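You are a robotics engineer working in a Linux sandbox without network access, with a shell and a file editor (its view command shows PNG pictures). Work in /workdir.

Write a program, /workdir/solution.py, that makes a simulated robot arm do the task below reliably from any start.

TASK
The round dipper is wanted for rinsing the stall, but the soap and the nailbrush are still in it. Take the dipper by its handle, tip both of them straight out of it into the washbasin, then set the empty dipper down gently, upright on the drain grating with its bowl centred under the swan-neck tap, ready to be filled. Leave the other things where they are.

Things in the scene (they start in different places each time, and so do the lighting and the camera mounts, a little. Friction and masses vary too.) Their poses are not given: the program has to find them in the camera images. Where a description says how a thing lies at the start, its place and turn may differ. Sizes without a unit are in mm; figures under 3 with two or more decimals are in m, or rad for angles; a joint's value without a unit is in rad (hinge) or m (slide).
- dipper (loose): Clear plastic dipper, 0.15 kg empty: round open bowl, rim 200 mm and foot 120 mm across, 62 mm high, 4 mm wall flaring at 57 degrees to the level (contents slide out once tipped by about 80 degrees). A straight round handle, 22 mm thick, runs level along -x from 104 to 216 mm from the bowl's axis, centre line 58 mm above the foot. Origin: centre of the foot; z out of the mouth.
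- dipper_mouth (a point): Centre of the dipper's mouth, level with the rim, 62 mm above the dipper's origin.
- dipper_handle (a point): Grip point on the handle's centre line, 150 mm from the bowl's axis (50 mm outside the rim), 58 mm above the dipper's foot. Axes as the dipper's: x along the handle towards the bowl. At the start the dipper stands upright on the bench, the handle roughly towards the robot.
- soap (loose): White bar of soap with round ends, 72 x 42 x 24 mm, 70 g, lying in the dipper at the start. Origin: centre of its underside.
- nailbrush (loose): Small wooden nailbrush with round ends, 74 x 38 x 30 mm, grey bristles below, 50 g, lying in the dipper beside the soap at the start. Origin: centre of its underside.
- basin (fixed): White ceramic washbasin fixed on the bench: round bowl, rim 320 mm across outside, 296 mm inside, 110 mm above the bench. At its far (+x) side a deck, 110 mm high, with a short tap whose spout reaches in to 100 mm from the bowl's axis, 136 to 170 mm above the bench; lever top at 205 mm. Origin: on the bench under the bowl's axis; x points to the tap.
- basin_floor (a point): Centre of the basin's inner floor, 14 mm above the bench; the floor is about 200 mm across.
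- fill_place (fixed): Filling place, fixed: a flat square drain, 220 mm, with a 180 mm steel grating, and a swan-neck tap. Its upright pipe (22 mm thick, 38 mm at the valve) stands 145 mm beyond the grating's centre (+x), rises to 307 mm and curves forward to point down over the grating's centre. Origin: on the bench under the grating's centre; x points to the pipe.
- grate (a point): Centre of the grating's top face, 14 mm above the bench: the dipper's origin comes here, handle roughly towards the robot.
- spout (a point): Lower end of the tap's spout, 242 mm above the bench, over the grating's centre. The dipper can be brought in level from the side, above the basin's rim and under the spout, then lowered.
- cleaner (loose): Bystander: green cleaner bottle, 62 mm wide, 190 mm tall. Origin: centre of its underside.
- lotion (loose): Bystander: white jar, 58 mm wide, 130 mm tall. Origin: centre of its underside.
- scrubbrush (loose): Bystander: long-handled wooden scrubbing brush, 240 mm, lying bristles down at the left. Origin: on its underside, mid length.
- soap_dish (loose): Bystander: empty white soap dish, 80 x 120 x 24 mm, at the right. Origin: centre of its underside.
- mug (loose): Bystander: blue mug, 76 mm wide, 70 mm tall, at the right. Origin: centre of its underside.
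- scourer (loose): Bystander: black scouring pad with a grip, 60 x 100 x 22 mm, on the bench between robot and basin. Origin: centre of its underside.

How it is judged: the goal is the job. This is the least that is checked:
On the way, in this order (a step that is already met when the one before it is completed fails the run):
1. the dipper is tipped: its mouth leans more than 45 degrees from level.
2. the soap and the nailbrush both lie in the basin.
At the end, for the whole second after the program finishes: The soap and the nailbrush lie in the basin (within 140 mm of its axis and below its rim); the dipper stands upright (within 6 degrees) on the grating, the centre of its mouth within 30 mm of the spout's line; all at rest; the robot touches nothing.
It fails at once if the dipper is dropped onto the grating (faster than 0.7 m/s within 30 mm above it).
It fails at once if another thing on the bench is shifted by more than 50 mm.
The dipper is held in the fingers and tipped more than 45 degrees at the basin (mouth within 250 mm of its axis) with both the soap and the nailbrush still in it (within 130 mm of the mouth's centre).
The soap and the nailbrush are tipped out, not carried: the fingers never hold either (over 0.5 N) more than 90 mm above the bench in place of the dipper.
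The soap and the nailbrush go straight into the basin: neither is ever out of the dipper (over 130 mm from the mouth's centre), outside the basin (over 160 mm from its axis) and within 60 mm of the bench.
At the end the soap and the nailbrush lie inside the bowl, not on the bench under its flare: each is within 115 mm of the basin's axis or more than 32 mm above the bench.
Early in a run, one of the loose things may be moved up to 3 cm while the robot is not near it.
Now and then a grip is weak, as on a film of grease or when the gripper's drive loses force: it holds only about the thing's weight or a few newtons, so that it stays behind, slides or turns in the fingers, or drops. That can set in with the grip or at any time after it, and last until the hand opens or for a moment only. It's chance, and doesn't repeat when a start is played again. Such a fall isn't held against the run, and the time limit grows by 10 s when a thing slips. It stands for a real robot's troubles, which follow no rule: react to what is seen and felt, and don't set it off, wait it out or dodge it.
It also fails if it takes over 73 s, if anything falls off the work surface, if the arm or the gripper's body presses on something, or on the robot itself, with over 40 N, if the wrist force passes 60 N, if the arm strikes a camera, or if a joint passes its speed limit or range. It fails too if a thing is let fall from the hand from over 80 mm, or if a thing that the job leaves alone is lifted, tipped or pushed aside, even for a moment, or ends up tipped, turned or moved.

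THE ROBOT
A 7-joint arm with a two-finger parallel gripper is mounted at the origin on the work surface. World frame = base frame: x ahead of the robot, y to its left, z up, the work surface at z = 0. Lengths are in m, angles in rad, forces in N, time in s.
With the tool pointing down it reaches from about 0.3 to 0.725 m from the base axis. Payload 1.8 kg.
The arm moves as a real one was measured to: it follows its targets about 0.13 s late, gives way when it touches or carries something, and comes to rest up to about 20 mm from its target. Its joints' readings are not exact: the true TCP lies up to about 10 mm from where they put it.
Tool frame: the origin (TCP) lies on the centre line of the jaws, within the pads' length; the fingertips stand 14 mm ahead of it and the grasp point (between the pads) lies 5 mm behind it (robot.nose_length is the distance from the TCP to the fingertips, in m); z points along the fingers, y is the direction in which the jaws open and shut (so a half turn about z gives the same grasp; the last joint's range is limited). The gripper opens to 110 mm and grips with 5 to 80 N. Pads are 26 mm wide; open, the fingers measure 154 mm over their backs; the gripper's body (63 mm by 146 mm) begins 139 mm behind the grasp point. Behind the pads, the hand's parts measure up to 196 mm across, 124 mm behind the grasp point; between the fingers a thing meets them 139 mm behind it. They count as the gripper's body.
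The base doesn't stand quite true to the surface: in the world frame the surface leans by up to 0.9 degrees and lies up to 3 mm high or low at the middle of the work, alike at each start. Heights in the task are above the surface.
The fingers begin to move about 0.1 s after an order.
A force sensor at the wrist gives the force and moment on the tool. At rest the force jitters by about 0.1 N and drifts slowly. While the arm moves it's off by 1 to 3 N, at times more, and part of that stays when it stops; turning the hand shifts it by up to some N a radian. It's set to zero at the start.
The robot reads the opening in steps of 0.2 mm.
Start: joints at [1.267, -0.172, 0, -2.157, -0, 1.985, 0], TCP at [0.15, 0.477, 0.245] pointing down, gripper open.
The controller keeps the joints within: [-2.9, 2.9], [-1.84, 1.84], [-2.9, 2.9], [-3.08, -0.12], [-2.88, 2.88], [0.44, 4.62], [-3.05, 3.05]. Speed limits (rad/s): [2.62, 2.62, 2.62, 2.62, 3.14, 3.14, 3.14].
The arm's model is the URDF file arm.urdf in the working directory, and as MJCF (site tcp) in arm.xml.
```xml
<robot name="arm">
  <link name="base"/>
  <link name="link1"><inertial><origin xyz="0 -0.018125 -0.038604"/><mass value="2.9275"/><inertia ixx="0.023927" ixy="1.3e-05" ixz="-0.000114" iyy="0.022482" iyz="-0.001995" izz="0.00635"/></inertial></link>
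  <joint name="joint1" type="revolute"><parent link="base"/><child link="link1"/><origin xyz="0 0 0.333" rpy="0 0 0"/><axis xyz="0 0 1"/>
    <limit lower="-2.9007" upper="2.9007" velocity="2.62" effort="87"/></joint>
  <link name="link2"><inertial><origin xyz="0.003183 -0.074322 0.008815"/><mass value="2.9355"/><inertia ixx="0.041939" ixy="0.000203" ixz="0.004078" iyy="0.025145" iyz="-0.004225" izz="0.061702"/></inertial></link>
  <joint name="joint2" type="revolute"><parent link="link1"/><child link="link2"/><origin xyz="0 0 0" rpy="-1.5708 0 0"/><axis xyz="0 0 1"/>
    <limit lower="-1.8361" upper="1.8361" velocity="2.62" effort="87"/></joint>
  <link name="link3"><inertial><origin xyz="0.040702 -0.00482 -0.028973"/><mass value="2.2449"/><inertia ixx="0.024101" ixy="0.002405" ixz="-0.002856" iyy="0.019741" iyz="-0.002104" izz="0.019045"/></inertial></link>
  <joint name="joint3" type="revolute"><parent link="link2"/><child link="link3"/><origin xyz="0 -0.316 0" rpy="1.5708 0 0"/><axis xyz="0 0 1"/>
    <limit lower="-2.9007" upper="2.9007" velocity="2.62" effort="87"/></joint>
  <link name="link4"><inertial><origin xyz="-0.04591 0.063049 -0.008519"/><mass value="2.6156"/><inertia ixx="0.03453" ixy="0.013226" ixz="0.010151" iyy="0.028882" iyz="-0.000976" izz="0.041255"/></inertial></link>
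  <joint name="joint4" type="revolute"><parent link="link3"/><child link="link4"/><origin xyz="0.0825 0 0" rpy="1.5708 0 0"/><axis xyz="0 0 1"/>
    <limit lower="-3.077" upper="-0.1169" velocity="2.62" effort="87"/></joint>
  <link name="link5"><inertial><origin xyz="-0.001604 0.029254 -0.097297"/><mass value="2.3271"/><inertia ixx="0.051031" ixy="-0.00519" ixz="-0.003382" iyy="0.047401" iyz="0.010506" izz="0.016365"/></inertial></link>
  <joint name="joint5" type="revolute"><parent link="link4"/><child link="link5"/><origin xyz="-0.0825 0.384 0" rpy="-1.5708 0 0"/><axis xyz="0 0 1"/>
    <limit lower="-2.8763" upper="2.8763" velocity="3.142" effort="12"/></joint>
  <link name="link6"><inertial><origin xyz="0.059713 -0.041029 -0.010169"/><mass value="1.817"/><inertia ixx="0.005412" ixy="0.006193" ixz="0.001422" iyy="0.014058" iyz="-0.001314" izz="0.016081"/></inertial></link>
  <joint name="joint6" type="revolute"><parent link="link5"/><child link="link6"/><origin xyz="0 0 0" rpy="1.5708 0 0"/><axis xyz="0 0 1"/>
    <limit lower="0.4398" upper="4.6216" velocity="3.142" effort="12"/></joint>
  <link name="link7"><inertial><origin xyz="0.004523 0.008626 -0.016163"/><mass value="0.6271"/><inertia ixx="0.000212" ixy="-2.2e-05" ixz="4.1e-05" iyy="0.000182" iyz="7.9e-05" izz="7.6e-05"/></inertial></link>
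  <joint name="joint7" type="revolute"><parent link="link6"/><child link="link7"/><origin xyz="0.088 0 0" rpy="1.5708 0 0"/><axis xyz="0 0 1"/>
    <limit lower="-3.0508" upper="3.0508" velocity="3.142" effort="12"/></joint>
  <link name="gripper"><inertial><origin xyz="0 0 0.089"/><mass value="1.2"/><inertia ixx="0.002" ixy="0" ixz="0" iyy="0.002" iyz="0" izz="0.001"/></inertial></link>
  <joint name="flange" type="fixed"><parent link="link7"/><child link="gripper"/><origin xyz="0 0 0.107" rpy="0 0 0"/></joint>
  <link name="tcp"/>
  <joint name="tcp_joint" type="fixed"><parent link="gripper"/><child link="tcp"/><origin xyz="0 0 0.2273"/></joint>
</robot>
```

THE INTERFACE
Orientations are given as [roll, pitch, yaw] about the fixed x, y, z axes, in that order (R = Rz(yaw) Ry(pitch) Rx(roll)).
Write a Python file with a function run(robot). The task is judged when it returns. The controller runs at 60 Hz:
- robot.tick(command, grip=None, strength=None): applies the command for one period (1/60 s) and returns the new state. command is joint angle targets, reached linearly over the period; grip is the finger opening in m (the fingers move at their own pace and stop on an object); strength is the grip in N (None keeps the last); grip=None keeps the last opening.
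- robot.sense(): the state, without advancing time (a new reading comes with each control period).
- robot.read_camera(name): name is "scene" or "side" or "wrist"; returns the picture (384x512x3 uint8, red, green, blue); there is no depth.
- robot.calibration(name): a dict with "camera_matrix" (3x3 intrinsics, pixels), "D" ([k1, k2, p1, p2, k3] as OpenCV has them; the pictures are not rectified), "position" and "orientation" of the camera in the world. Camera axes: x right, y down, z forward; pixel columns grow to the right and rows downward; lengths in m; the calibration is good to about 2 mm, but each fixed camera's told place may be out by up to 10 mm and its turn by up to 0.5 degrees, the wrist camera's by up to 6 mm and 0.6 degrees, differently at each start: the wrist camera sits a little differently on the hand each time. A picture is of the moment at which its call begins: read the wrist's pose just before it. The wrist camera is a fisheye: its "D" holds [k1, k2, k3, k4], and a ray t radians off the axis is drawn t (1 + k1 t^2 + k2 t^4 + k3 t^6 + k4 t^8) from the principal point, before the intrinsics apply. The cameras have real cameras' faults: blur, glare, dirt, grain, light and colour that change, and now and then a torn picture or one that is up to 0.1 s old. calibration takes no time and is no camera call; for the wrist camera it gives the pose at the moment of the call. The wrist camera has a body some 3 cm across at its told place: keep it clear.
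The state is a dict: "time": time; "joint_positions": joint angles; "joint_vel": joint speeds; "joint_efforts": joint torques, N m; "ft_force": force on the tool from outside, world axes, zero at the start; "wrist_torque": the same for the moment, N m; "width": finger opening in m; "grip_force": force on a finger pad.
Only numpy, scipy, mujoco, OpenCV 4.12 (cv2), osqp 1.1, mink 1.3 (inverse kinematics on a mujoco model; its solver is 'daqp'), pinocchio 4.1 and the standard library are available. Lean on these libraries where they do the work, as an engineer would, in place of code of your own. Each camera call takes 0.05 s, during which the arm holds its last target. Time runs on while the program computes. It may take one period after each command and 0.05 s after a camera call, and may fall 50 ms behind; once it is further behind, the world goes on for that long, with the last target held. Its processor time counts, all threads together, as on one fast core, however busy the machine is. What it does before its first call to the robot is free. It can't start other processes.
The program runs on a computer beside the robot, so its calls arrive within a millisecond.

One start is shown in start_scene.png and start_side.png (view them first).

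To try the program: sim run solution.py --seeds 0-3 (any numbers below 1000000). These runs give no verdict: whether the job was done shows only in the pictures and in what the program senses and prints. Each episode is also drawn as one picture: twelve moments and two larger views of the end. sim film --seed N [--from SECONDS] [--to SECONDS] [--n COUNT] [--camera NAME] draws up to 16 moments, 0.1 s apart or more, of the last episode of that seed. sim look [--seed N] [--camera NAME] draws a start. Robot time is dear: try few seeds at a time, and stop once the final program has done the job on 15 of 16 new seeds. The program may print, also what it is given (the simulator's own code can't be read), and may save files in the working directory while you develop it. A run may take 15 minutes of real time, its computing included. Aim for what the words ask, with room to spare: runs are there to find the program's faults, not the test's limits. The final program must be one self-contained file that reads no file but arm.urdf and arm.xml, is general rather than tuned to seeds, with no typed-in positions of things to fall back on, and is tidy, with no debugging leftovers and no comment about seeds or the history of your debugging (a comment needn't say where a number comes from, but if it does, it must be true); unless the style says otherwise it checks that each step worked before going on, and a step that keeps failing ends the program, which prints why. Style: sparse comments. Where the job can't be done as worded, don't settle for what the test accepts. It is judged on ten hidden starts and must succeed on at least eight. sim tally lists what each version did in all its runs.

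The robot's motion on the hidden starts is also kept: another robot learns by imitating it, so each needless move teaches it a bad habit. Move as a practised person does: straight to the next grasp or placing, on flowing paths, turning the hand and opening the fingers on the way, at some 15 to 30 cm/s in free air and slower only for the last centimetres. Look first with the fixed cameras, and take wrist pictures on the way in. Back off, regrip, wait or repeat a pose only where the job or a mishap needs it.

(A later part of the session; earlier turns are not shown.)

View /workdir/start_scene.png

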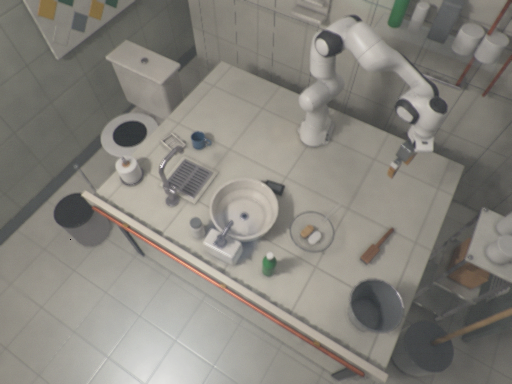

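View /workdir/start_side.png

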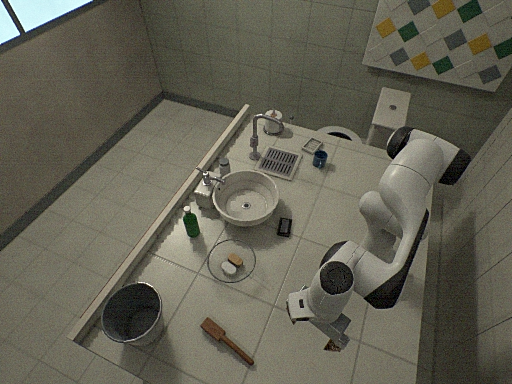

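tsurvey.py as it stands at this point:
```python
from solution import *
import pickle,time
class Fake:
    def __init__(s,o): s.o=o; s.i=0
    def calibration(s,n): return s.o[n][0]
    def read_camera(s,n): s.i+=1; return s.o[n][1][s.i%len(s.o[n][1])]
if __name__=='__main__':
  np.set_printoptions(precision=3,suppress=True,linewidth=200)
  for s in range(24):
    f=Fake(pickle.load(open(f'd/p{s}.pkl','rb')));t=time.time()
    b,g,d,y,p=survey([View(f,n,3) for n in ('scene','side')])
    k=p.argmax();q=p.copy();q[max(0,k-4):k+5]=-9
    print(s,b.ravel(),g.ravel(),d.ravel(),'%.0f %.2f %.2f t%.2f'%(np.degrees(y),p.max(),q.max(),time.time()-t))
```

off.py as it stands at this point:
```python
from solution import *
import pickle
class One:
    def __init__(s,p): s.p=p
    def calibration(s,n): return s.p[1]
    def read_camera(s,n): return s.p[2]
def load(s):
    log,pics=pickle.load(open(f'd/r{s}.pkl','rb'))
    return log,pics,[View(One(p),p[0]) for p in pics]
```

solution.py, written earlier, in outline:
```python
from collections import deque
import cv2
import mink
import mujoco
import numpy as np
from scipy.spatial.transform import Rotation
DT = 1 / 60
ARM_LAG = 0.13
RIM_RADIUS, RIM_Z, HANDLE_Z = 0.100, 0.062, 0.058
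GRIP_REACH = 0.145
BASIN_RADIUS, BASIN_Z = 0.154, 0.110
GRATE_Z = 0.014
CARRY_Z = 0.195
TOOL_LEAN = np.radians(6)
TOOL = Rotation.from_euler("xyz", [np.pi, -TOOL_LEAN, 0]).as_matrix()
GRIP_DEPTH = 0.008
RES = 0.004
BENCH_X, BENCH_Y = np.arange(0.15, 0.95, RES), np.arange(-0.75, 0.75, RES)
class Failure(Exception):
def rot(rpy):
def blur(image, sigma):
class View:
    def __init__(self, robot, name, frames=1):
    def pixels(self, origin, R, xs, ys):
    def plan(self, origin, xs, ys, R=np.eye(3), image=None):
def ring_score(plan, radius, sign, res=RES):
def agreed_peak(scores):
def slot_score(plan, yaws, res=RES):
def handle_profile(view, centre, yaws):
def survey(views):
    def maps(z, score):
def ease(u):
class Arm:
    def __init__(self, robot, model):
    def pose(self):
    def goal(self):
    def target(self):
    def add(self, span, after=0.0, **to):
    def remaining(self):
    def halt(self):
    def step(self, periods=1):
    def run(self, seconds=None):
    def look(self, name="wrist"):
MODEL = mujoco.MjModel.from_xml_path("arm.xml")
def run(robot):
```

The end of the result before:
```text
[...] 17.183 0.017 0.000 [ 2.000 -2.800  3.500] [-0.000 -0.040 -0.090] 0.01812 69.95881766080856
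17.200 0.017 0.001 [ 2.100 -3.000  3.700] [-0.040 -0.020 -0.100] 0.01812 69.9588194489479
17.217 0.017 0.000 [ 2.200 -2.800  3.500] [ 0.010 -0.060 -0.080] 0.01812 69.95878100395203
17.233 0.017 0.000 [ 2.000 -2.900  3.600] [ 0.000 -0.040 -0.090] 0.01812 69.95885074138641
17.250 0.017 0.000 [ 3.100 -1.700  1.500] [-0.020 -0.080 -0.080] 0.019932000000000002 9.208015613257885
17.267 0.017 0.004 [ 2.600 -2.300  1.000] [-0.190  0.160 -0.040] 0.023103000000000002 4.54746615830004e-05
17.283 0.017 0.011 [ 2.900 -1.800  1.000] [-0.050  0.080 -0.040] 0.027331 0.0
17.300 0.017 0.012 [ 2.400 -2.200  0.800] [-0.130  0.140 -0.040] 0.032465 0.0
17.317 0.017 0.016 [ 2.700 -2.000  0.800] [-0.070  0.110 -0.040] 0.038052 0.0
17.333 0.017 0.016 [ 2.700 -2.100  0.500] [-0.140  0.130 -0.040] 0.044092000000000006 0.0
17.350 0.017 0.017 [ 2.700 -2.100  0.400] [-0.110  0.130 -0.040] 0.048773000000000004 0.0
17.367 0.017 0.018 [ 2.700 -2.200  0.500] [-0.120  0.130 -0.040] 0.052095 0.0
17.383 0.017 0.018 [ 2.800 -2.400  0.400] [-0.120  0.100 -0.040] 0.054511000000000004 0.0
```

```bash
cd /workdir; cat > tg.py <<'E'
from tsurvey import *
from off import load
def gs(plan,yaws,res,anti,wedge,other):
    fine = plan - blur(plan, 0.006 / res)
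    fine /= np.sqrt(blur(fine * fine, 0.012 / res) + 0.01 ** 2)
    g=blur(plan,0.002/res)
    gx=np.tanh(abs(cv2.Sobel(g,-1,0,1,scale=.125))*.004/res/.03);gy=np.tanh(abs(cv2.Sobel(g,-1,1,0,scale=.125))*.004/res/.03)
    n = int(0.13 / res)
    i, j = np.mgrid[-n:n + 1, -n:n + 1] * res
    maps = []
    for yaw in yaws:
        x, y = i * np.cos(yaw) + j * np.sin(yaw), j * np.cos(yaw) - i * np.sin(yaw)
        columns = np.clip((0.033 - abs(abs(y) - 0.043)) / res + 0.5, 0, 1)
        rows = np.where(abs(x) < 0.081, 1.0, np.where(abs(x) < 0.099, -anti, 0))
        kernel = -(columns-other*(1-columns)*(abs(y)<.105)) * rows * np.cos(2 * np.pi * x / 0.018)
        s=cv2.filter2D(fine, -1, kernel / abs(columns*rows*np.cos(2 * np.pi * x / 0.018)).sum())
        if wedge:
            e=(np.exp(-((abs(x)-.09)/.004)**2)*(abs(y)<.09)+np.exp(-((abs(x)-.11)/.004)**2)*(abs(y)<.11))
            s=s+wedge*cv2.filter2D(gx,-1,e/e.sum())
        maps.append(s)
    return np.max(maps, 0)
D=[]
for s in range(24):
    f=Fake(pickle.load(open(f'd/p{s}.pkl','rb')));V=[View(f,n,3) for n in ('scene','side')]
    b,g,d,y,p=survey(V);D.append((V,b,g))
for anti,wedge,other in((.7,0,0),(0,0,0),(0,0,1),(0,1,0),(0,1,1),(0,.5,.5),(0,2,.5)):
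    out=[];mg=[]
    for V,b,g in D:
        r=[]
        for v in V:
            c=g[:,:2].mean(0);a=np.arange(-.17,.171,.003)
            S=gs(v.plan([*c,.014],a,a),np.radians(np.arange(-9,10,3)),.003,anti,wedge,other)[42:-42,42:-42]
            i,j=np.unravel_index(S.argmax(),S.shape);r.append(a[42+i]);m=S.max();S[max(0,i-3):i+4]=0;mg.append(m-S.max())
        out.append(int(1000*(r[0]-r[1]-b[0,0]+b[1,0])))
    print(anti,wedge,other,out,np.median(np.reshape(mg,(-1,2)),0).round(3),np.min(np.reshape(mg,(-1,2)),0).round(3))
E
python tg.py
```

```text
0.7 0 0 [-2, -1, -3, -1, -2, -3, 1, 0, 13, 0, 0, -5, 1, -3, 1, -2, -3, -3, -7, -7, -25, -5, -5, 2] [0.055 0.072] [0.001 0.009]
0 0 0 [-2, -1, -3, -1, -2, -3, 1, 0, 16, 0, 0, -5, 1, 0, -2, -2, -3, -3, -7, -7, -25, -5, -5, 2] [0.053 0.059] [0.011 0.036]
0 0 1 [-2, -1, -3, -1, -2, -3, 1, 0, 16, 0, 0, -5, 1, 0, -2, -2, -3, -3, -7, -4, -7, -5, -5, 2] [0.061 0.071] [0.    0.051]
0 1 0 [-2, -1, 0, -1, 16, 15, 1, 0, -2, 0, 0, -5, 1, 0, -2, -2, -3, 15, -7, -7, -7, -5, -5, 2] [0.059 0.128] [0.006 0.047]
0 1 1 [-2, -1, 0, -1, -2, 15, 1, 3, -2, 0, 0, -5, 1, 0, -2, -2, -3, 15, -7, -7, -7, -5, -5, 2] [0.062 0.139] [0.004 0.064]
0 0.5 0.5 [-2, -1, -3, -1, -2, -3, 1, 0, -2, 0, 0, -5, 1, 0, -2, -2, -3, -3, -7, -7, -7, -5, -5, 2] [0.057 0.099] [0.019 0.055]
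0 2 0.5 [-2, -1, 0, -1, 13, 15, 1, 3, -5, 0, 0, 13, 1, 15, -2, -2, 15, 15, -7, 14, -7, -5, -5, 2] [0.063 0.202] [0.001 0.056]
```

```bash
cd /workdir; cat > solution.py <<'E'
"""Tip the soap and nailbrush out of the dipper into the basin, then stand the dipper under the tap."""
from collections import deque
from typing import NamedTuple

import cv2
import mink
import mujoco
import numpy as np
from scipy.optimize import least_squares
from scipy.spatial.transform import Rotation

cv2.setNumThreads(1)
MODEL = mujoco.MjModel.from_xml_path("arm.xml")
DT = 1 / 60
ARM_LAG = 0.13
SPEED, RAMP = 0.28, 0.55

RIM_RADIUS, RIM_Z, HANDLE_Z = 0.0995, 0.062, 0.058
BASIN_RADIUS, BASIN_Z = 0.154, 0.110
GRATE_Z, SLOT_PITCH = 0.014, 0.018

GRIP_REACH, GRIP_DEPTH, GRIP_FORCE, OPENING = 0.145, 0.008, 70, 0.070
CARRY_Z, POUR_Z = 0.209, 0.193
POUR_ROLL, POUR_PITCH = np.radians(105), np.radians(17)
# The hand frame is the dipper's frame at the grip point; the fingers lean back to keep the camera off the tap.
TOOL = Rotation.from_euler("xyz", [180, -6, 0], degrees=True).as_matrix()

RES = 0.004
BENCH_X, BENCH_Y = np.arange(0.15, 0.95, RES), np.arange(-0.75, 0.75, RES)


class Failure(Exception):
    """The job can't go on."""


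class Slip(Exception):
    """The dipper is not firmly in the fingers."""


class Pose(NamedTuple):
    p: np.ndarray
    R: np.ndarray

    @classmethod
    def of(cls, xyz, roll=0.0, pitch=0.0, yaw=0.0):
        return cls(np.array(xyz, float), Rotation.from_euler("xyz", [roll, pitch, yaw]).as_matrix())

    def __matmul__(self, other):
        return Pose(self.apply(other.p), self.R @ other.R)

    def apply(self, points):
        return self.p + np.asarray(points) @ self.R.T

    def inverse(self):
        return Pose(-self.R.T @ self.p, self.R.T)

    def vector(self):
        return np.r_[self.p, Rotation.from_matrix(self.R).as_euler("xyz")]

    @property
    def yaw(self):
        return np.arctan2(self.R[1, 0], self.R[0, 0])

    @property
    def tilt(self):
        return np.arccos(np.clip(self.R[2, 2], -1, 1))


def blur(image, sigma):
    return cv2.GaussianBlur(image, (0, 0), sigma)


def circle(angles, radius=1.0):
    return radius * np.stack([np.cos(angles), np.sin(angles), np.zeros_like(angles)], -1)


# ---------------------------------------------------------------- seeing

class View:
    """A picture and the camera pose it was taken from."""

    def __init__(self, robot, name, steady=False):
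        cal = robot.calibration(name)
        self.K, self.D = cal["camera_matrix"].tolist(), cal["D"].tolist()
        self.pose = Pose.of(cal["position"], *cal["orientation"])
        self.rgb = robot.read_camera(name)
        if steady:
            a, b = robot.read_camera(name), robot.read_camera(name)
            self.rgb = np.maximum(np.minimum(a, b), np.minimum(np.maximum(a, b), self.rgb))
        self.grey = np.log(cv2.cvtColor(self.rgb.astype(np.float32), cv2.COLOR_RGB2GRAY) + 8)

    def project(self, points):
        local = self.pose.inverse().apply(points.reshape(-1, 3)).T.astype(np.float32)
        x, y = (local[:2] / np.maximum(local[2], 1e-3)).reshape(2, *points.shape[:-1])
        r2 = np.minimum(x * x + y * y + 1e-12, 2.0)
        D, K = self.D, self.K
        if len(D) == 4:
            t = np.arctan(np.sqrt(r2))
            t2 = np.minimum(t * t, 0.6)
            f = t * (1 + t2 * (D[0] + t2 * (D[1] + t2 * (D[2] + t2 * D[3])))) / np.sqrt(r2)
            u, v = x * f, y * f
        else:
            f = 1 + r2 * (D[0] + r2 * (D[1] + r2 * D[4]))
            u = x * f + 2 * D[2] * x * y + D[3] * (r2 + 2 * x * x)
            v = y * f + 2 * D[3] * x * y + D[2] * (r2 + 2 * y * y)
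        return K[0][0] * u + K[0][2], K[1][1] * v + K[1][2]

    def sample(self, points, image=None):
        """Picture values at a 2-D array of world points, and which of them are in sight."""
        u, v = self.project(points)
        rows, columns = self.grey.shape
        values = cv2.remap(self.grey if image is None else image, u, v, cv2.INTER_LINEAR,
                           borderMode=cv2.BORDER_REPLICATE)
        return values, (u > 1) & (u < columns - 2) & (v > 1) & (v < rows - 2)

    def plan(self, frame, xs, ys, image=None):
        """The picture redrawn on a frame's xy plane."""
        return self.sample(frame.p + xs[:, None, None] * frame.R[:, 0] + ys[:, None] * frame.R[:, 1], image)


def ridges(image, sigma):
    """Dark thin lines, as the cosine and sine of twice their normal's angle to the picture's first axis."""
    g = blur(image, sigma)
    xx, yy, xy = (cv2.Sobel(g, -1, a, b, scale=0.25 * sigma ** 2) for a, b in ((0, 2), (2, 0), (1, 1)))
    weight = (xx + yy > 0) / (np.hypot(xx - yy, 2 * xy) + 0.02)
    return weight * (xx - yy), weight * 2 * xy


def correlate(image, kernel):
    return cv2.filter2D(image, -1, kernel, borderType=cv2.BORDER_CONSTANT)


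def ring_map(plan, seen, radius, dark):
    cos, sin = ridges(plan if dark else -plan, 1.0)
    n = int(radius / RES) + 3
    x, y = np.mgrid[-n:n + 1, -n:n + 1]
    band = np.exp(-(np.hypot(x, y) - radius / RES) ** 2)
    band /= band.sum()
    angle = 2 * np.arctan2(y, x)
    return correlate(cos * seen, band * np.cos(angle)) + correlate(sin * seen, band * np.sin(angle))


def grate_maps(plan, seen, yaws, res):
    """For each yaw, how well two columns of nine slots in a square frame match at each place."""
    fine = plan - blur(plan, 0.006 / res)
    fine *= seen / np.sqrt(blur(fine * fine, 0.012 / res) + 0.01 ** 2)
    edges = seen * np.tanh(abs(cv2.Sobel(blur(plan, 0.002 / res), -1, 0, 1)) / (60 * res))
    n = int(0.13 / res)
    i, j = np.mgrid[-n:n + 1, -n:n + 1] * res
    maps = []
    for yaw in yaws:
        x, y = abs(i * np.cos(yaw) + j * np.sin(yaw)), abs(j * np.cos(yaw) - i * np.sin(yaw))
        columns = np.clip((0.033 - abs(y - 0.043)) / res + 0.5, 0, 1)
        rows = -np.cos(2 * np.pi * x / SLOT_PITCH) * (x < 4.5 * SLOT_PITCH)
        slots = rows * (1.5 * columns - 0.5) * (y < 0.105) / abs(rows * columns).sum()
        frame = sum(np.exp(-((x - half) / 0.004) ** 2) * (y < half) for half in (0.09, 0.11))
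        maps.append(correlate(fine, slots) + correlate(edges, 0.5 * frame / frame.sum()))
    return np.array(maps)


def peak(scores):
    return np.unravel_index(scores.argmax(), scores.shape)


def ring_near(view, guess, radius, dark, reach):
    grid = np.arange(-radius - reach - 0.012, radius + reach + 0.013, RES)
    scores = ring_map(*view.plan(Pose.of(guess), grid, grid), radius, dark)
    scores *= np.hypot(grid[:, None], grid) < reach
    i, j = peak(scores)
    return guess + np.array([grid[i], grid[j], 0]), scores[i, j]


def grate_near(view, guess, yaws, reach=0.04, res=0.003):
    grid = np.arange(-0.125 - reach, 0.125 + reach, res)
    scores = grate_maps(*view.plan(Pose.of(guess), grid, grid), yaws, res)
    scores *= np.hypot(grid[:, None], grid) < reach
    k, i, j = peak(scores)
    return Pose.of(guess + np.array([grid[i], grid[j], 0]), yaw=yaws[k]), scores[k, i, j]


def handle_scores(view, dipper, turns):
    """How much a pale bar with darker edges shows along each direction from the dipper's mouth."""
    x, y = np.meshgrid(-np.arange(0.116, 0.21, 0.003), np.arange(-0.015, 0.0151, 0.0015), indexing="ij")
    cos, sin = np.cos(turns)[:, None, None], np.sin(turns)[:, None, None]
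    points = np.stack(np.broadcast_arrays(x * cos - y * sin, x * sin + y * cos, HANDLE_Z - RIM_Z), -1)
    strips, seen = view.sample(dipper.apply(points.reshape(len(turns), -1, 3)))
    strips = strips.reshape(len(turns), -1, 4, x.shape[1]).mean(2)
    middle = strips[..., 6:15].mean(-1)
    contrast = np.minimum(middle - strips[..., 1:5].mean(-1), middle - strips[..., 16:20].mean(-1))
    return np.tanh(contrast / 0.02).mean(1) * seen.mean(1)


def fit_rim(views, guess, slack, pivot=(0, 0, 0), width=0.012):
    """Fit the dipper's pose to its dark rim. slack: expected shift (x, y, z) and turn (x, y) about the pivot.

    Returns the pose and the share of the rim in sight that was found there."""
    offsets = np.arange(-width - 0.006, width + 0.0061, 0.001)
    spokes = circle(np.radians(np.arange(0, 360, 5.0)))
    points = guess.apply(spokes[:, None] * (RIM_RADIUS + offsets)[:, None])
    eyes, marks = [], []
    for view in views:
        profiles, seen = view.sample(points)
        profiles = cv2.blur(profiles, (4, 1), anchor=(2, 0))
        dip = np.minimum(profiles[:, :-12], profiles[:, 12:]) - profiles[:, 6:-6]
        found = points[np.arange(len(points)), 6 + dip.argmax(1)][seen.all(1)]
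        marks.append(found)
        eyes.append(np.broadcast_to(view.pose.p, found.shape))
    eyes, marks = np.vstack(eyes), np.vstack(marks)
    if len(marks) < 12:
        return guess, 0.0

    def moved(x):
        shift = x * slack
        R = Rotation.from_rotvec([*shift[3:], 0]).as_matrix()
        return guess @ Pose(pivot + shift[:3] - R @ pivot, R)

    def misses(x):
        local = moved(x).inverse()
        a, b = local.apply(eyes), local.apply(marks)
        hit = a + (b - a) * (a[:, 2] / (a[:, 2] - b[:, 2]))[:, None]
        return np.hypot(hit[:, 0], hit[:, 1]) - RIM_RADIUS

    x = np.zeros(5)
    for scale in (0.004, 0.001):
        def residuals(x):
            m = misses(x) / scale
            return np.r_[m / np.sqrt(1 + m * m), 0.5 * x]
        x = least_squares(residuals, x, method="lm", ftol=1e-3, max_nfev=60).x
    return moved(x), np.mean(abs(misses(x)) < 0.002)


def hidden_slots(view, grate, dipper):
    """How many pieces of the grating's slots are hidden behind the dipper's clear floor."""
    x, y = np.meshgrid(np.arange(-4, 5) * SLOT_PITCH, [-0.059, -0.027, 0.027, 0.059])
    centres = grate.apply(np.c_[x.ravel(), y.ravel(), np.zeros(x.size)])
    along = np.linspace(-0.01, 0.01, 7)[:, None] * grate.R[:, 1]
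    lines = [view.sample(centres[:, None] + along + k * SLOT_PITCH / 2 * grate.R[:, 0]) for k in (-1, 0, 1)]
    before, slot, after = (values.mean(1) for values, _ in lines)
    contrast = np.minimum(before, after) - slot
    seen = np.all([s.all(1) for _, s in lines], 0) & (slot < np.log(240))
    eye, ends = dipper.inverse().apply(view.pose.p), dipper.inverse().apply(centres)
    floor = eye + (ends - eye) * ((0.02 - RIM_Z - eye[2]) / (ends[:, 2] - eye[2]))[:, None]
    return int(np.sum(seen & (np.hypot(floor[:, 0], floor[:, 1]) < 0.06) & (contrast < 0.03)))


def survey(views):
    """The basin's centre, the grating's pose and the pose of the dipper's mouth, from the fixed cameras."""
    def plans(z, colour=False):
        return [v.plan(Pose.of([0, 0, z]), BENCH_X, BENCH_Y, v.rgb if colour else None) for v in views]

    def agreed(name, maps, z, least):
        # Each camera is out by a centimetre or so, so their peaks need not coincide.
        total = blur(sum(cv2.dilate(m, np.ones((9, 9), np.uint8)) for m in maps), 1.0) / len(maps)
        i, j = peak(total)
        if total[i, j] < least:
            raise Failure(f"the {name} is not to be seen")
        return np.array([BENCH_X[i], BENCH_Y[j], z])

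    near = agreed("basin", [ring_map(*p, BASIN_RADIUS, False) for p in plans(BASIN_Z)], BASIN_Z, 0.25)
    basin = np.mean([ring_near(v, near, BASIN_RADIUS, False, 0.035)[0] for v in views], 0)

    yaws = np.radians(np.arange(-15, 16, 3))
    near = agreed("grating", [grate_maps(*p, yaws[1::2], RES).max(0) for p in plans(GRATE_Z)], GRATE_Z, 0.45)
    poses, scores = zip(*(grate_near(v, near, yaws) for v in views))
    grate = Pose.of(np.mean([g.p for g in poses], 0), yaw=poses[np.argmax(scores)].yaw)

    rims = [ring_map(*p, RIM_RADIUS, True) for p in plans(RIM_Z)]
    for rim, (rgb, _) in zip(rims, plans(0.03, colour=True)):
        # The wooden nailbrush tells the dipper from other round things.
        rgb = blur(rgb.astype(np.float32), 1.5) + 8
        warmth = np.log(rgb[..., 0] / rgb[..., 2])
        warmth = cv2.dilate(warmth - cv2.blur(warmth, (61, 61)), np.ones((21, 21), np.uint8))
        rim *= np.clip(warmth / 0.2, 0.3, 1)
    near = agreed("dipper", rims, RIM_Z, 0.25)
    mouths = [ring_near(v, near, RIM_RADIUS, True, 0.035)[0] for v in views]
    turns = np.radians(np.arange(-60, 61, 1.5))
    handle = sum(handle_scores(v, Pose.of(m), turns) for v, m in zip(views, mouths))
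    return basin, grate, Pose.of(np.mean(mouths, 0), yaw=turns[handle.argmax()])


def dipper_near(view, guess):
    """The pose of an upright dipper in a wrist picture, or None."""
    centre, _ = ring_near(view, guess.p, RIM_RADIUS, True, 0.055)
    dipper, share = fit_rim([view], Pose(centre, guess.R), [0.01, 0.01, 0.008, 0, 0])
    if share < 0.6:
        return None
    turns = np.radians(np.arange(-40, 40.1, 1))
    handle = handle_scores(view, dipper, turns) - 0.6 * abs(turns)
    return dipper @ Pose.of([0, 0, 0], yaw=turns[handle.argmax()] if handle.max() > 0.15 else 0)


# ---------------------------------------------------------------- moving

def progress(t, span):
    """Share of a stroke done at time t: smooth ramps with a steady speed between them."""
    ramp = min(RAMP, span / 2)

    def rise(t):
        u = min(max(t, 0), ramp)
        return (u - ramp / np.pi * np.sin(np.pi * u / ramp)) / 2 + max(t - ramp, 0)

    return (rise(t) - rise(t - span + ramp)) / (span - ramp)


def duration(distance):
    return max(RAMP + abs(distance) / SPEED, 0.7) if abs(distance) > 0.1 else 0.45 + 4.5 * abs(distance)


X, Y, Z, ROLL, PITCH, YAW = range(6)


class Arm:
    """Moves the hand frame (x, y, z, roll, pitch, yaw) along a sum of overlapping strokes."""

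    def __init__(self, robot):
        self.robot, self.state = robot, robot.sense()
        self.ik = mink.Configuration(MODEL, self.state["joint_positions"])
        self.fk = mujoco.MjData(MODEL)
        self.reach = mink.FrameTask("tcp", "site", 1.0, 0.3, lm_damping=1e-3)
        self.posture = mink.PostureTask(MODEL, 1e-3 * np.array([1, 1, 10, 1, 1, 1, 1]))
        self.posture.set_target(np.array([0, 0, 0, -2.2, 0, 2.2, 0]))
        self.limits = [mink.ConfigurationLimit(MODEL, min_distance_from_limits=0.08),
                       mink.VelocityLimit(MODEL, {f"joint{i + 1}": 1.9 for i in range(7)})]
        self.start, self.strokes, self.clock = self.hand().vector(), [], 0.0
        self.sent = deque([(self.state["time"], self.ik.q.copy())], maxlen=20)
        self.trim, self.free = np.zeros(7), True
        self.opening = None

    def hand(self):
        self.fk.qpos[:] = self.state["joint_positions"]
        mujoco.mj_kinematics(MODEL, self.fk)
        R = self.fk.site("tcp").xmat.reshape(3, 3)
        return Pose(self.fk.site("tcp").xpos - GRIP_DEPTH * R[:, 2], R @ TOOL.T)

    def goal(self):
        return self.start + sum(step for step, _, _ in self.strokes)

    def target(self):
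        return self.start + sum(step * progress(self.clock - t0, span) for step, t0, span in self.strokes)

    def left(self):
        return max([0] + [t0 + span - self.clock for _, t0, span in self.strokes])

    def stroke(self, to, span, after=0.0, axes=range(6)):
        step = np.zeros(6)
        step[list(axes)] = (to - self.goal())[list(axes)]
        self.strokes.append((step, self.clock + after, span))

    def sweep(self, to, after=0.0, bow=0.0):
        """A level move that keeps to the robot's side of the taps and bottles. Returns its duration."""
        here = self.goal()
        span = max(duration(np.linalg.norm((to - here)[:2])), RAMP + abs(to[YAW] - here[YAW]) / 1.3)
        middle = to.copy()
        middle[X] = (min(here[X], to[X]) if bow else (here[X] + to[X]) / 2) - bow
        self.stroke(middle, 0.7 * span, after, [X])
        self.stroke(to, 0.7 * span, after + 0.3 * span, [X])
        self.stroke(to, span, after, [Y, YAW])
        return span

    def halt(self):
        self.start, self.strokes = self.target(), []

    def step(self, periods=1):
        self.clock += periods * DT
        target = self.target()
        R = Pose.of(target[:3], *target[3:]).R @ TOOL
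        self.reach.set_target(mink.SE3.from_rotation_and_translation(
            mink.SO3.from_matrix(R), target[:3] + GRIP_DEPTH * R[:, 2]))
        speeds = mink.solve_ik(self.ik, [self.reach, self.posture], periods * DT, "daqp", 1e-5, limits=self.limits)
        self.ik.integrate_inplace(speeds, periods * DT)
        self.state = self.robot.tick(self.ik.q + self.trim, self.opening, GRIP_FORCE)
        self.sent.append((self.state["time"], self.ik.q.copy()))
        if self.free:
            # The arm sags and sticks: integrate its error against the targets it should have reached by now.
            times, angles = zip(*self.sent)
            due = [np.interp(self.state["time"] - ARM_LAG, times, q) for q in np.transpose(angles)]
            self.trim = np.clip(self.trim + 2.5 * DT * (due - self.state["joint_positions"]), -0.05, 0.05)

    def run(self, seconds=None):
        for _ in range(round((self.left() if seconds is None else seconds) / DT)):
            self.step()

    def look(self):
        """A wrist picture on the move: the target held meanwhile is the one due half way through."""
        self.step(2)
        view = View(self.robot, "wrist")
        self.clock += 2 * DT
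        return view

    def load(self):
        """Upward force, and nose-down moment about the jaws' axis."""
        return np.array([self.state["ft_force"][2], self.hand().R[:, 1] @ self.state["wrist_torque"]])


# ---------------------------------------------------------------- the job

class Job:
    def __init__(self, robot):
        self.robot = robot
        self.basin, self.grate, self.dipper = self.first_look()
        self.side = np.sign(self.basin[Y] - self.grate.p[Y])
        self.arm = Arm(robot)
        self.held = None
        self.pours = 0
        self.emptied = False
        self.looked = 0.0

    def first_look(self):
        for tries_left in (2, 1, 0):
            try:
                return survey([View(self.robot, name, steady=True) for name in ("scene", "side")])
            except Failure:
                if not tries_left:
                    raise

    def say(self, text):
        print(f"{self.arm.state['time']:5.1f} s  {text}")

    def grip_pose(self):
        return (self.dipper @ Pose.of([-GRIP_REACH, 0, HANDLE_Z - RIM_Z])).vector()

    def hand_for(self, xyz, roll=0.0, pitch=0.0, yaw=0.0):
        return (Pose.of(xyz, roll, pitch, yaw) @ self.held.inverse()).vector()

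    def approach(self):
        arm = self.arm
        arm.opening = OPENING
        grip = self.grip_pose()
        span = arm.sweep(grip)
        arm.stroke(grip, span, axes=[ROLL, PITCH])
        arm.stroke(grip, 1.55, max(span - 0.6, 0), [Z])
        arm.run(span - 0.2)
        seen = []
        for _ in range(5):
            found = dipper_near(arm.look(), self.dipper)
            if found is not None:
                seen.append(found.vector())
                best = np.median(seen, 0)
                self.dipper = Pose.of([*best[:2], np.clip(best[Z], RIM_Z - 0.012, RIM_Z + 0.012)], yaw=best[YAW])
                arm.stroke(self.grip_pose(), 0.55)
                print("seen", found.vector().round(4))
            if len(seen) == 3:
                break
            arm.run(0.12)
        if not seen:
            raise Slip("the dipper is not where it was seen")
        arm.run()

    def close(self):
        arm = self.arm
        arm.opening = 0.0
        arm.run(0.15)
        arm.free = False
        for _ in range(50):
            arm.step()
            if arm.state["grip_force"] > 0.8 * GRIP_FORCE:
                break
        arm.run(0.05)
        if not 0.012 < arm.state["width"] < 0.026:
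            raise Slip(f"the fingers closed to {1000 * arm.state['width']:.0f} mm, not on the handle")
        view, hand = arm.look(), arm.hand()
        expected = Pose.of(hand.apply([GRIP_REACH, 0, RIM_Z - HANDLE_Z]), yaw=hand.yaw)
        dipper, share = fit_rim([view], expected, [0.01, 0.01, 0.008, 0, 0], width=0.02)
        self.held = hand.inverse() @ (dipper if share > 0.5 else expected)
        print("held", self.held.vector().round(4), share)
        self.looked = arm.clock
        arm.free = True

    def check_hold(self):
        """Look whether the rim is still where it was in the hand; a small turn is allowed for."""
        for _ in range(3):
            view, hand = self.arm.look(), self.arm.hand()
            self.looked = self.arm.clock
            dipper, share = fit_rim([view], hand @ self.held, [0.003, 0.002, 0.002, 0.02, 0.1],
                                    pivot=self.held.inverse().p, width=0.014)
            change = (self.held.inverse() @ hand.inverse() @ dipper).vector()
            print("hold %.2f %.2f" % (self.arm.state["time"], share), (change * [1000, 1000, 1000, 57, 57, 57]).round(1))
            if share > 0.45 and abs(change[PITCH]) < 0.1:
                return view, dipper
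        raise Slip("the dipper has turned in the fingers")

    def carry(self, seconds):
        arm, end = self.arm, self.arm.clock + seconds
        while arm.clock < end - DT / 2:
            arm.step()
            if arm.state["width"] < 0.010:
                raise Slip("the dipper has left the fingers")
            if arm.clock - self.looked > 0.36 and end - arm.clock > 0.1:
                self.check_hold()

    def lift_and_sweep(self, to):
        arm = self.arm
        rise = to[Z] - arm.goal()[Z]
        arm.stroke(to, duration(rise), axes=[Z, ROLL, PITCH])
        arm.sweep(to, after=max(duration(rise) - 0.55, 0) if rise > 0.03 else 0, bow=0.015)

    def over_basin(self, z, roll=0.0, pitch=0.0):
        # Short of the basin's tap, and past the middle because the things leave the rim moving sideways.
        return self.hand_for([self.basin[X] - 0.036, self.basin[Y] - 0.035 * self.side, z], roll, pitch, -0.15 * self.side)

    def pour(self):
        arm = self.arm
        self.lift_and_sweep(self.over_basin(CARRY_Z))
        self.carry(arm.left() - 0.5)
        view, _ = self.check_hold()
        centre, score = ring_near(view, self.basin, BASIN_RADIUS, False, 0.03)
        print("basin", (centre - self.basin).round(4), score)
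        arm.stroke(self.over_basin(CARRY_Z), 0.6)
        tipped = self.over_basin(POUR_Z, -self.side * POUR_ROLL, POUR_PITCH)
        arm.stroke(tipped, 2.3, axes=[X, Y, ROLL, PITCH, YAW])
        arm.stroke(tipped, 2.0, 0.3, [Z])
        self.carry(arm.left() + 0.3)
        self.check_hold()
        self.pours += 1
        self.emptied = True
        arm.stroke(self.over_basin(CARRY_Z), 1.7)
        self.carry(1.25)

    def over_grate(self, z, short=0.0):
        x, y, _ = self.grate.p
        return self.hand_for([x - short, y, z], yaw=0.6 * np.arctan2(y, x))

    def bring_to_tap(self):
        arm = self.arm
        self.lift_and_sweep(self.over_grate(CARRY_Z, short=0.01))
        self.carry(arm.left() - 0.2)
        seen, hidden = [], []
        for _ in range(3):
            view, dipper = self.check_hold()
            grate, score = grate_near(view, self.grate.p, self.grate.yaw + np.radians([-2, 0, 2]))
            print("grate", (grate.p - self.grate.p).round(4), score, hidden_slots(view, grate, dipper))
            if score > 0.45:
                seen.append(grate.p)
            self.carry(0.05)
        if seen:
            self.grate = Pose(np.median(seen, 0), self.grate.R)

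    def set_down(self):
        arm = self.arm
        rest = self.over_grate(GRATE_Z + RIM_Z)
        arm.stroke(rest, 0.55, axes=[X, Y, ROLL, PITCH, YAW])
        arm.stroke(rest + 0.03 * np.eye(6)[Z], 0.95, axes=[Z])
        arm.stroke(rest - 0.03 * np.eye(6)[Z], 2.0, 0.3, [Z])
        loads = []
        while arm.left() > 0:
            self.carry(DT)
            loads.append(arm.load())
            force, moment = np.mean(loads[-3:], 0) - np.median(loads[:45], 0)
            if arm.hand().p[Z] < rest[Z] + 0.02 and (moment < -0.2 or force > 3.5):
                break
        print("touch", arm.hand().p[Z] - rest[Z], force, moment, arm.left())
        arm.halt()
        arm.free = False
        arm.run(0.1)
        self.dipper = arm.hand() @ self.held
        arm.opening = 0.06
        arm.run(0.3)
        arm.free = True
        arm.stroke(arm.goal() + [-0.01, 0, 0.08, 0, 0, 0], 0.85)
        arm.run()
        view = arm.look()
        dipper = dipper_near(view, Pose.of(self.dipper.p, yaw=self.dipper.yaw))
        grate, score = grate_near(view, self.grate.p, self.grate.yaw + np.radians([-2, 0, 2]))
        print("final", dipper and (dipper.p - grate.p).round(4), score, hidden_slots(view, grate, self.dipper))

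    def do(self):
        print(self.basin.round(3), self.grate.vector().round(3), self.dipper.vector().round(3))
        try:
            self.approach()
            self.close()
            self.pour()
            self.bring_to_tap()
            self.set_down()
        except Slip as slip:
            self.say(slip)
            self.arm.halt()
            self.arm.run(1.0)
            self.arm.look()
            [View(self.robot, name) for name in ("scene", "side")]


def run(robot):
    try:
        Job(robot).do()
    except Failure as failure:
        print(f"Stopped: {failure}.")
E
cat > tsurvey.py <<'E'
from solution import *
import pickle,time
class Fake:
    def __init__(s,o): s.o=o; s.i=0
    def calibration(s,n): return s.o[n][0]
    def read_camera(s,n): s.i+=1; return s.o[n][1][s.i%len(s.o[n][1])]
if __name__=='__main__':
  np.set_printoptions(precision=3,suppress=True,linewidth=200)
  for s in range(24):
    f=Fake(pickle.load(open(f'd/p{s}.pkl','rb')));t=time.time()
    b,g,d=survey([View(f,n,True) for n in ('scene','side')])
    print(s,b[:2],g.p[:2],round(np.degrees(g.yaw)),d.p[:2],round(np.degrees(d.yaw)),'t%.2f'%(time.time()-t))
E
python tsurvey.py
```

```text
0 [0.547 0.111] [0.517 0.486] 3 [ 0.528 -0.214] -20 t0.21
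1 [0.571 0.061] [0.547 0.361] 0 [ 0.524 -0.468] -3 t0.20
2 [ 0.539 -0.107] [0.508 0.251] -6 [ 0.526 -0.4  ] -20 t0.19
3 [0.541 0.097] [0.551 0.438] -3 [ 0.624 -0.284] 10 t0.19
4 [0.547 0.055] [0.524 0.397] -3 [ 0.544 -0.288] -14 t0.20
5 [ 0.577 -0.011] [ 0.496 -0.379] -6 [0.512 0.442] 6 t0.20
6 [0.625 0.007] [ 0.612 -0.331] -3 [0.532 0.278] 12 t0.19
7 [0.577 0.005] [0.562 0.329] 3 [ 0.592 -0.288] 2 t0.19
8 [ 0.563 -0.067] [ 0.55  -0.448] -3 [0.576 0.234] -26 t0.19
9 [ 0.539 -0.021] [ 0.488 -0.336] 6 [0.456 0.292] -6 t0.19
10 [0.557 0.077] [0.504 0.455] 3 [ 0.582 -0.28 ] 2 t0.19
11 [ 0.523 -0.119] [ 0.471 -0.45 ] -3 [0.596 0.232] -18 t0.20
12 [0.537 0.003] [0.549 0.344] -3 [ 0.646 -0.254] -26 t0.19
13 [0.575 0.091] [0.561 0.441] -6 [ 0.532 -0.224] 2 t0.19
14 [ 0.577 -0.105] [ 0.523 -0.444] 3 [0.536 0.446] 0 t0.19
15 [0.575 0.003] [ 0.52  -0.374] -3 [0.534 0.312] 7 t0.19
16 [0.651 0.065] [0.589 0.429] 3 [ 0.536 -0.37 ] 10 t0.19
17 [ 0.627 -0.069] [ 0.542 -0.408] 3 [0.526 0.214] -16 t0.20
18 [ 0.575 -0.037] [ 0.566 -0.394] 0 [0.61  0.272] 14 t0.19
19 [ 0.575 -0.087] [ 0.519 -0.447] 0 [0.624 0.248] -30 t0.19
20 [ 0.529 -0.123] [ 0.487 -0.487] 6 [0.56  0.348] -10 t0.19
21 [ 0.569 -0.017] [ 0.515 -0.351] -3 [0.536 0.34 ] 27 t0.19
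22 [ 0.555 -0.081] [ 0.509 -0.394] 3 [0.59  0.348] -21 t0.19
23 [0.587 0.079] [0.565 0.417] -3 [ 0.568 -0.21 ] 6 t0.19
```

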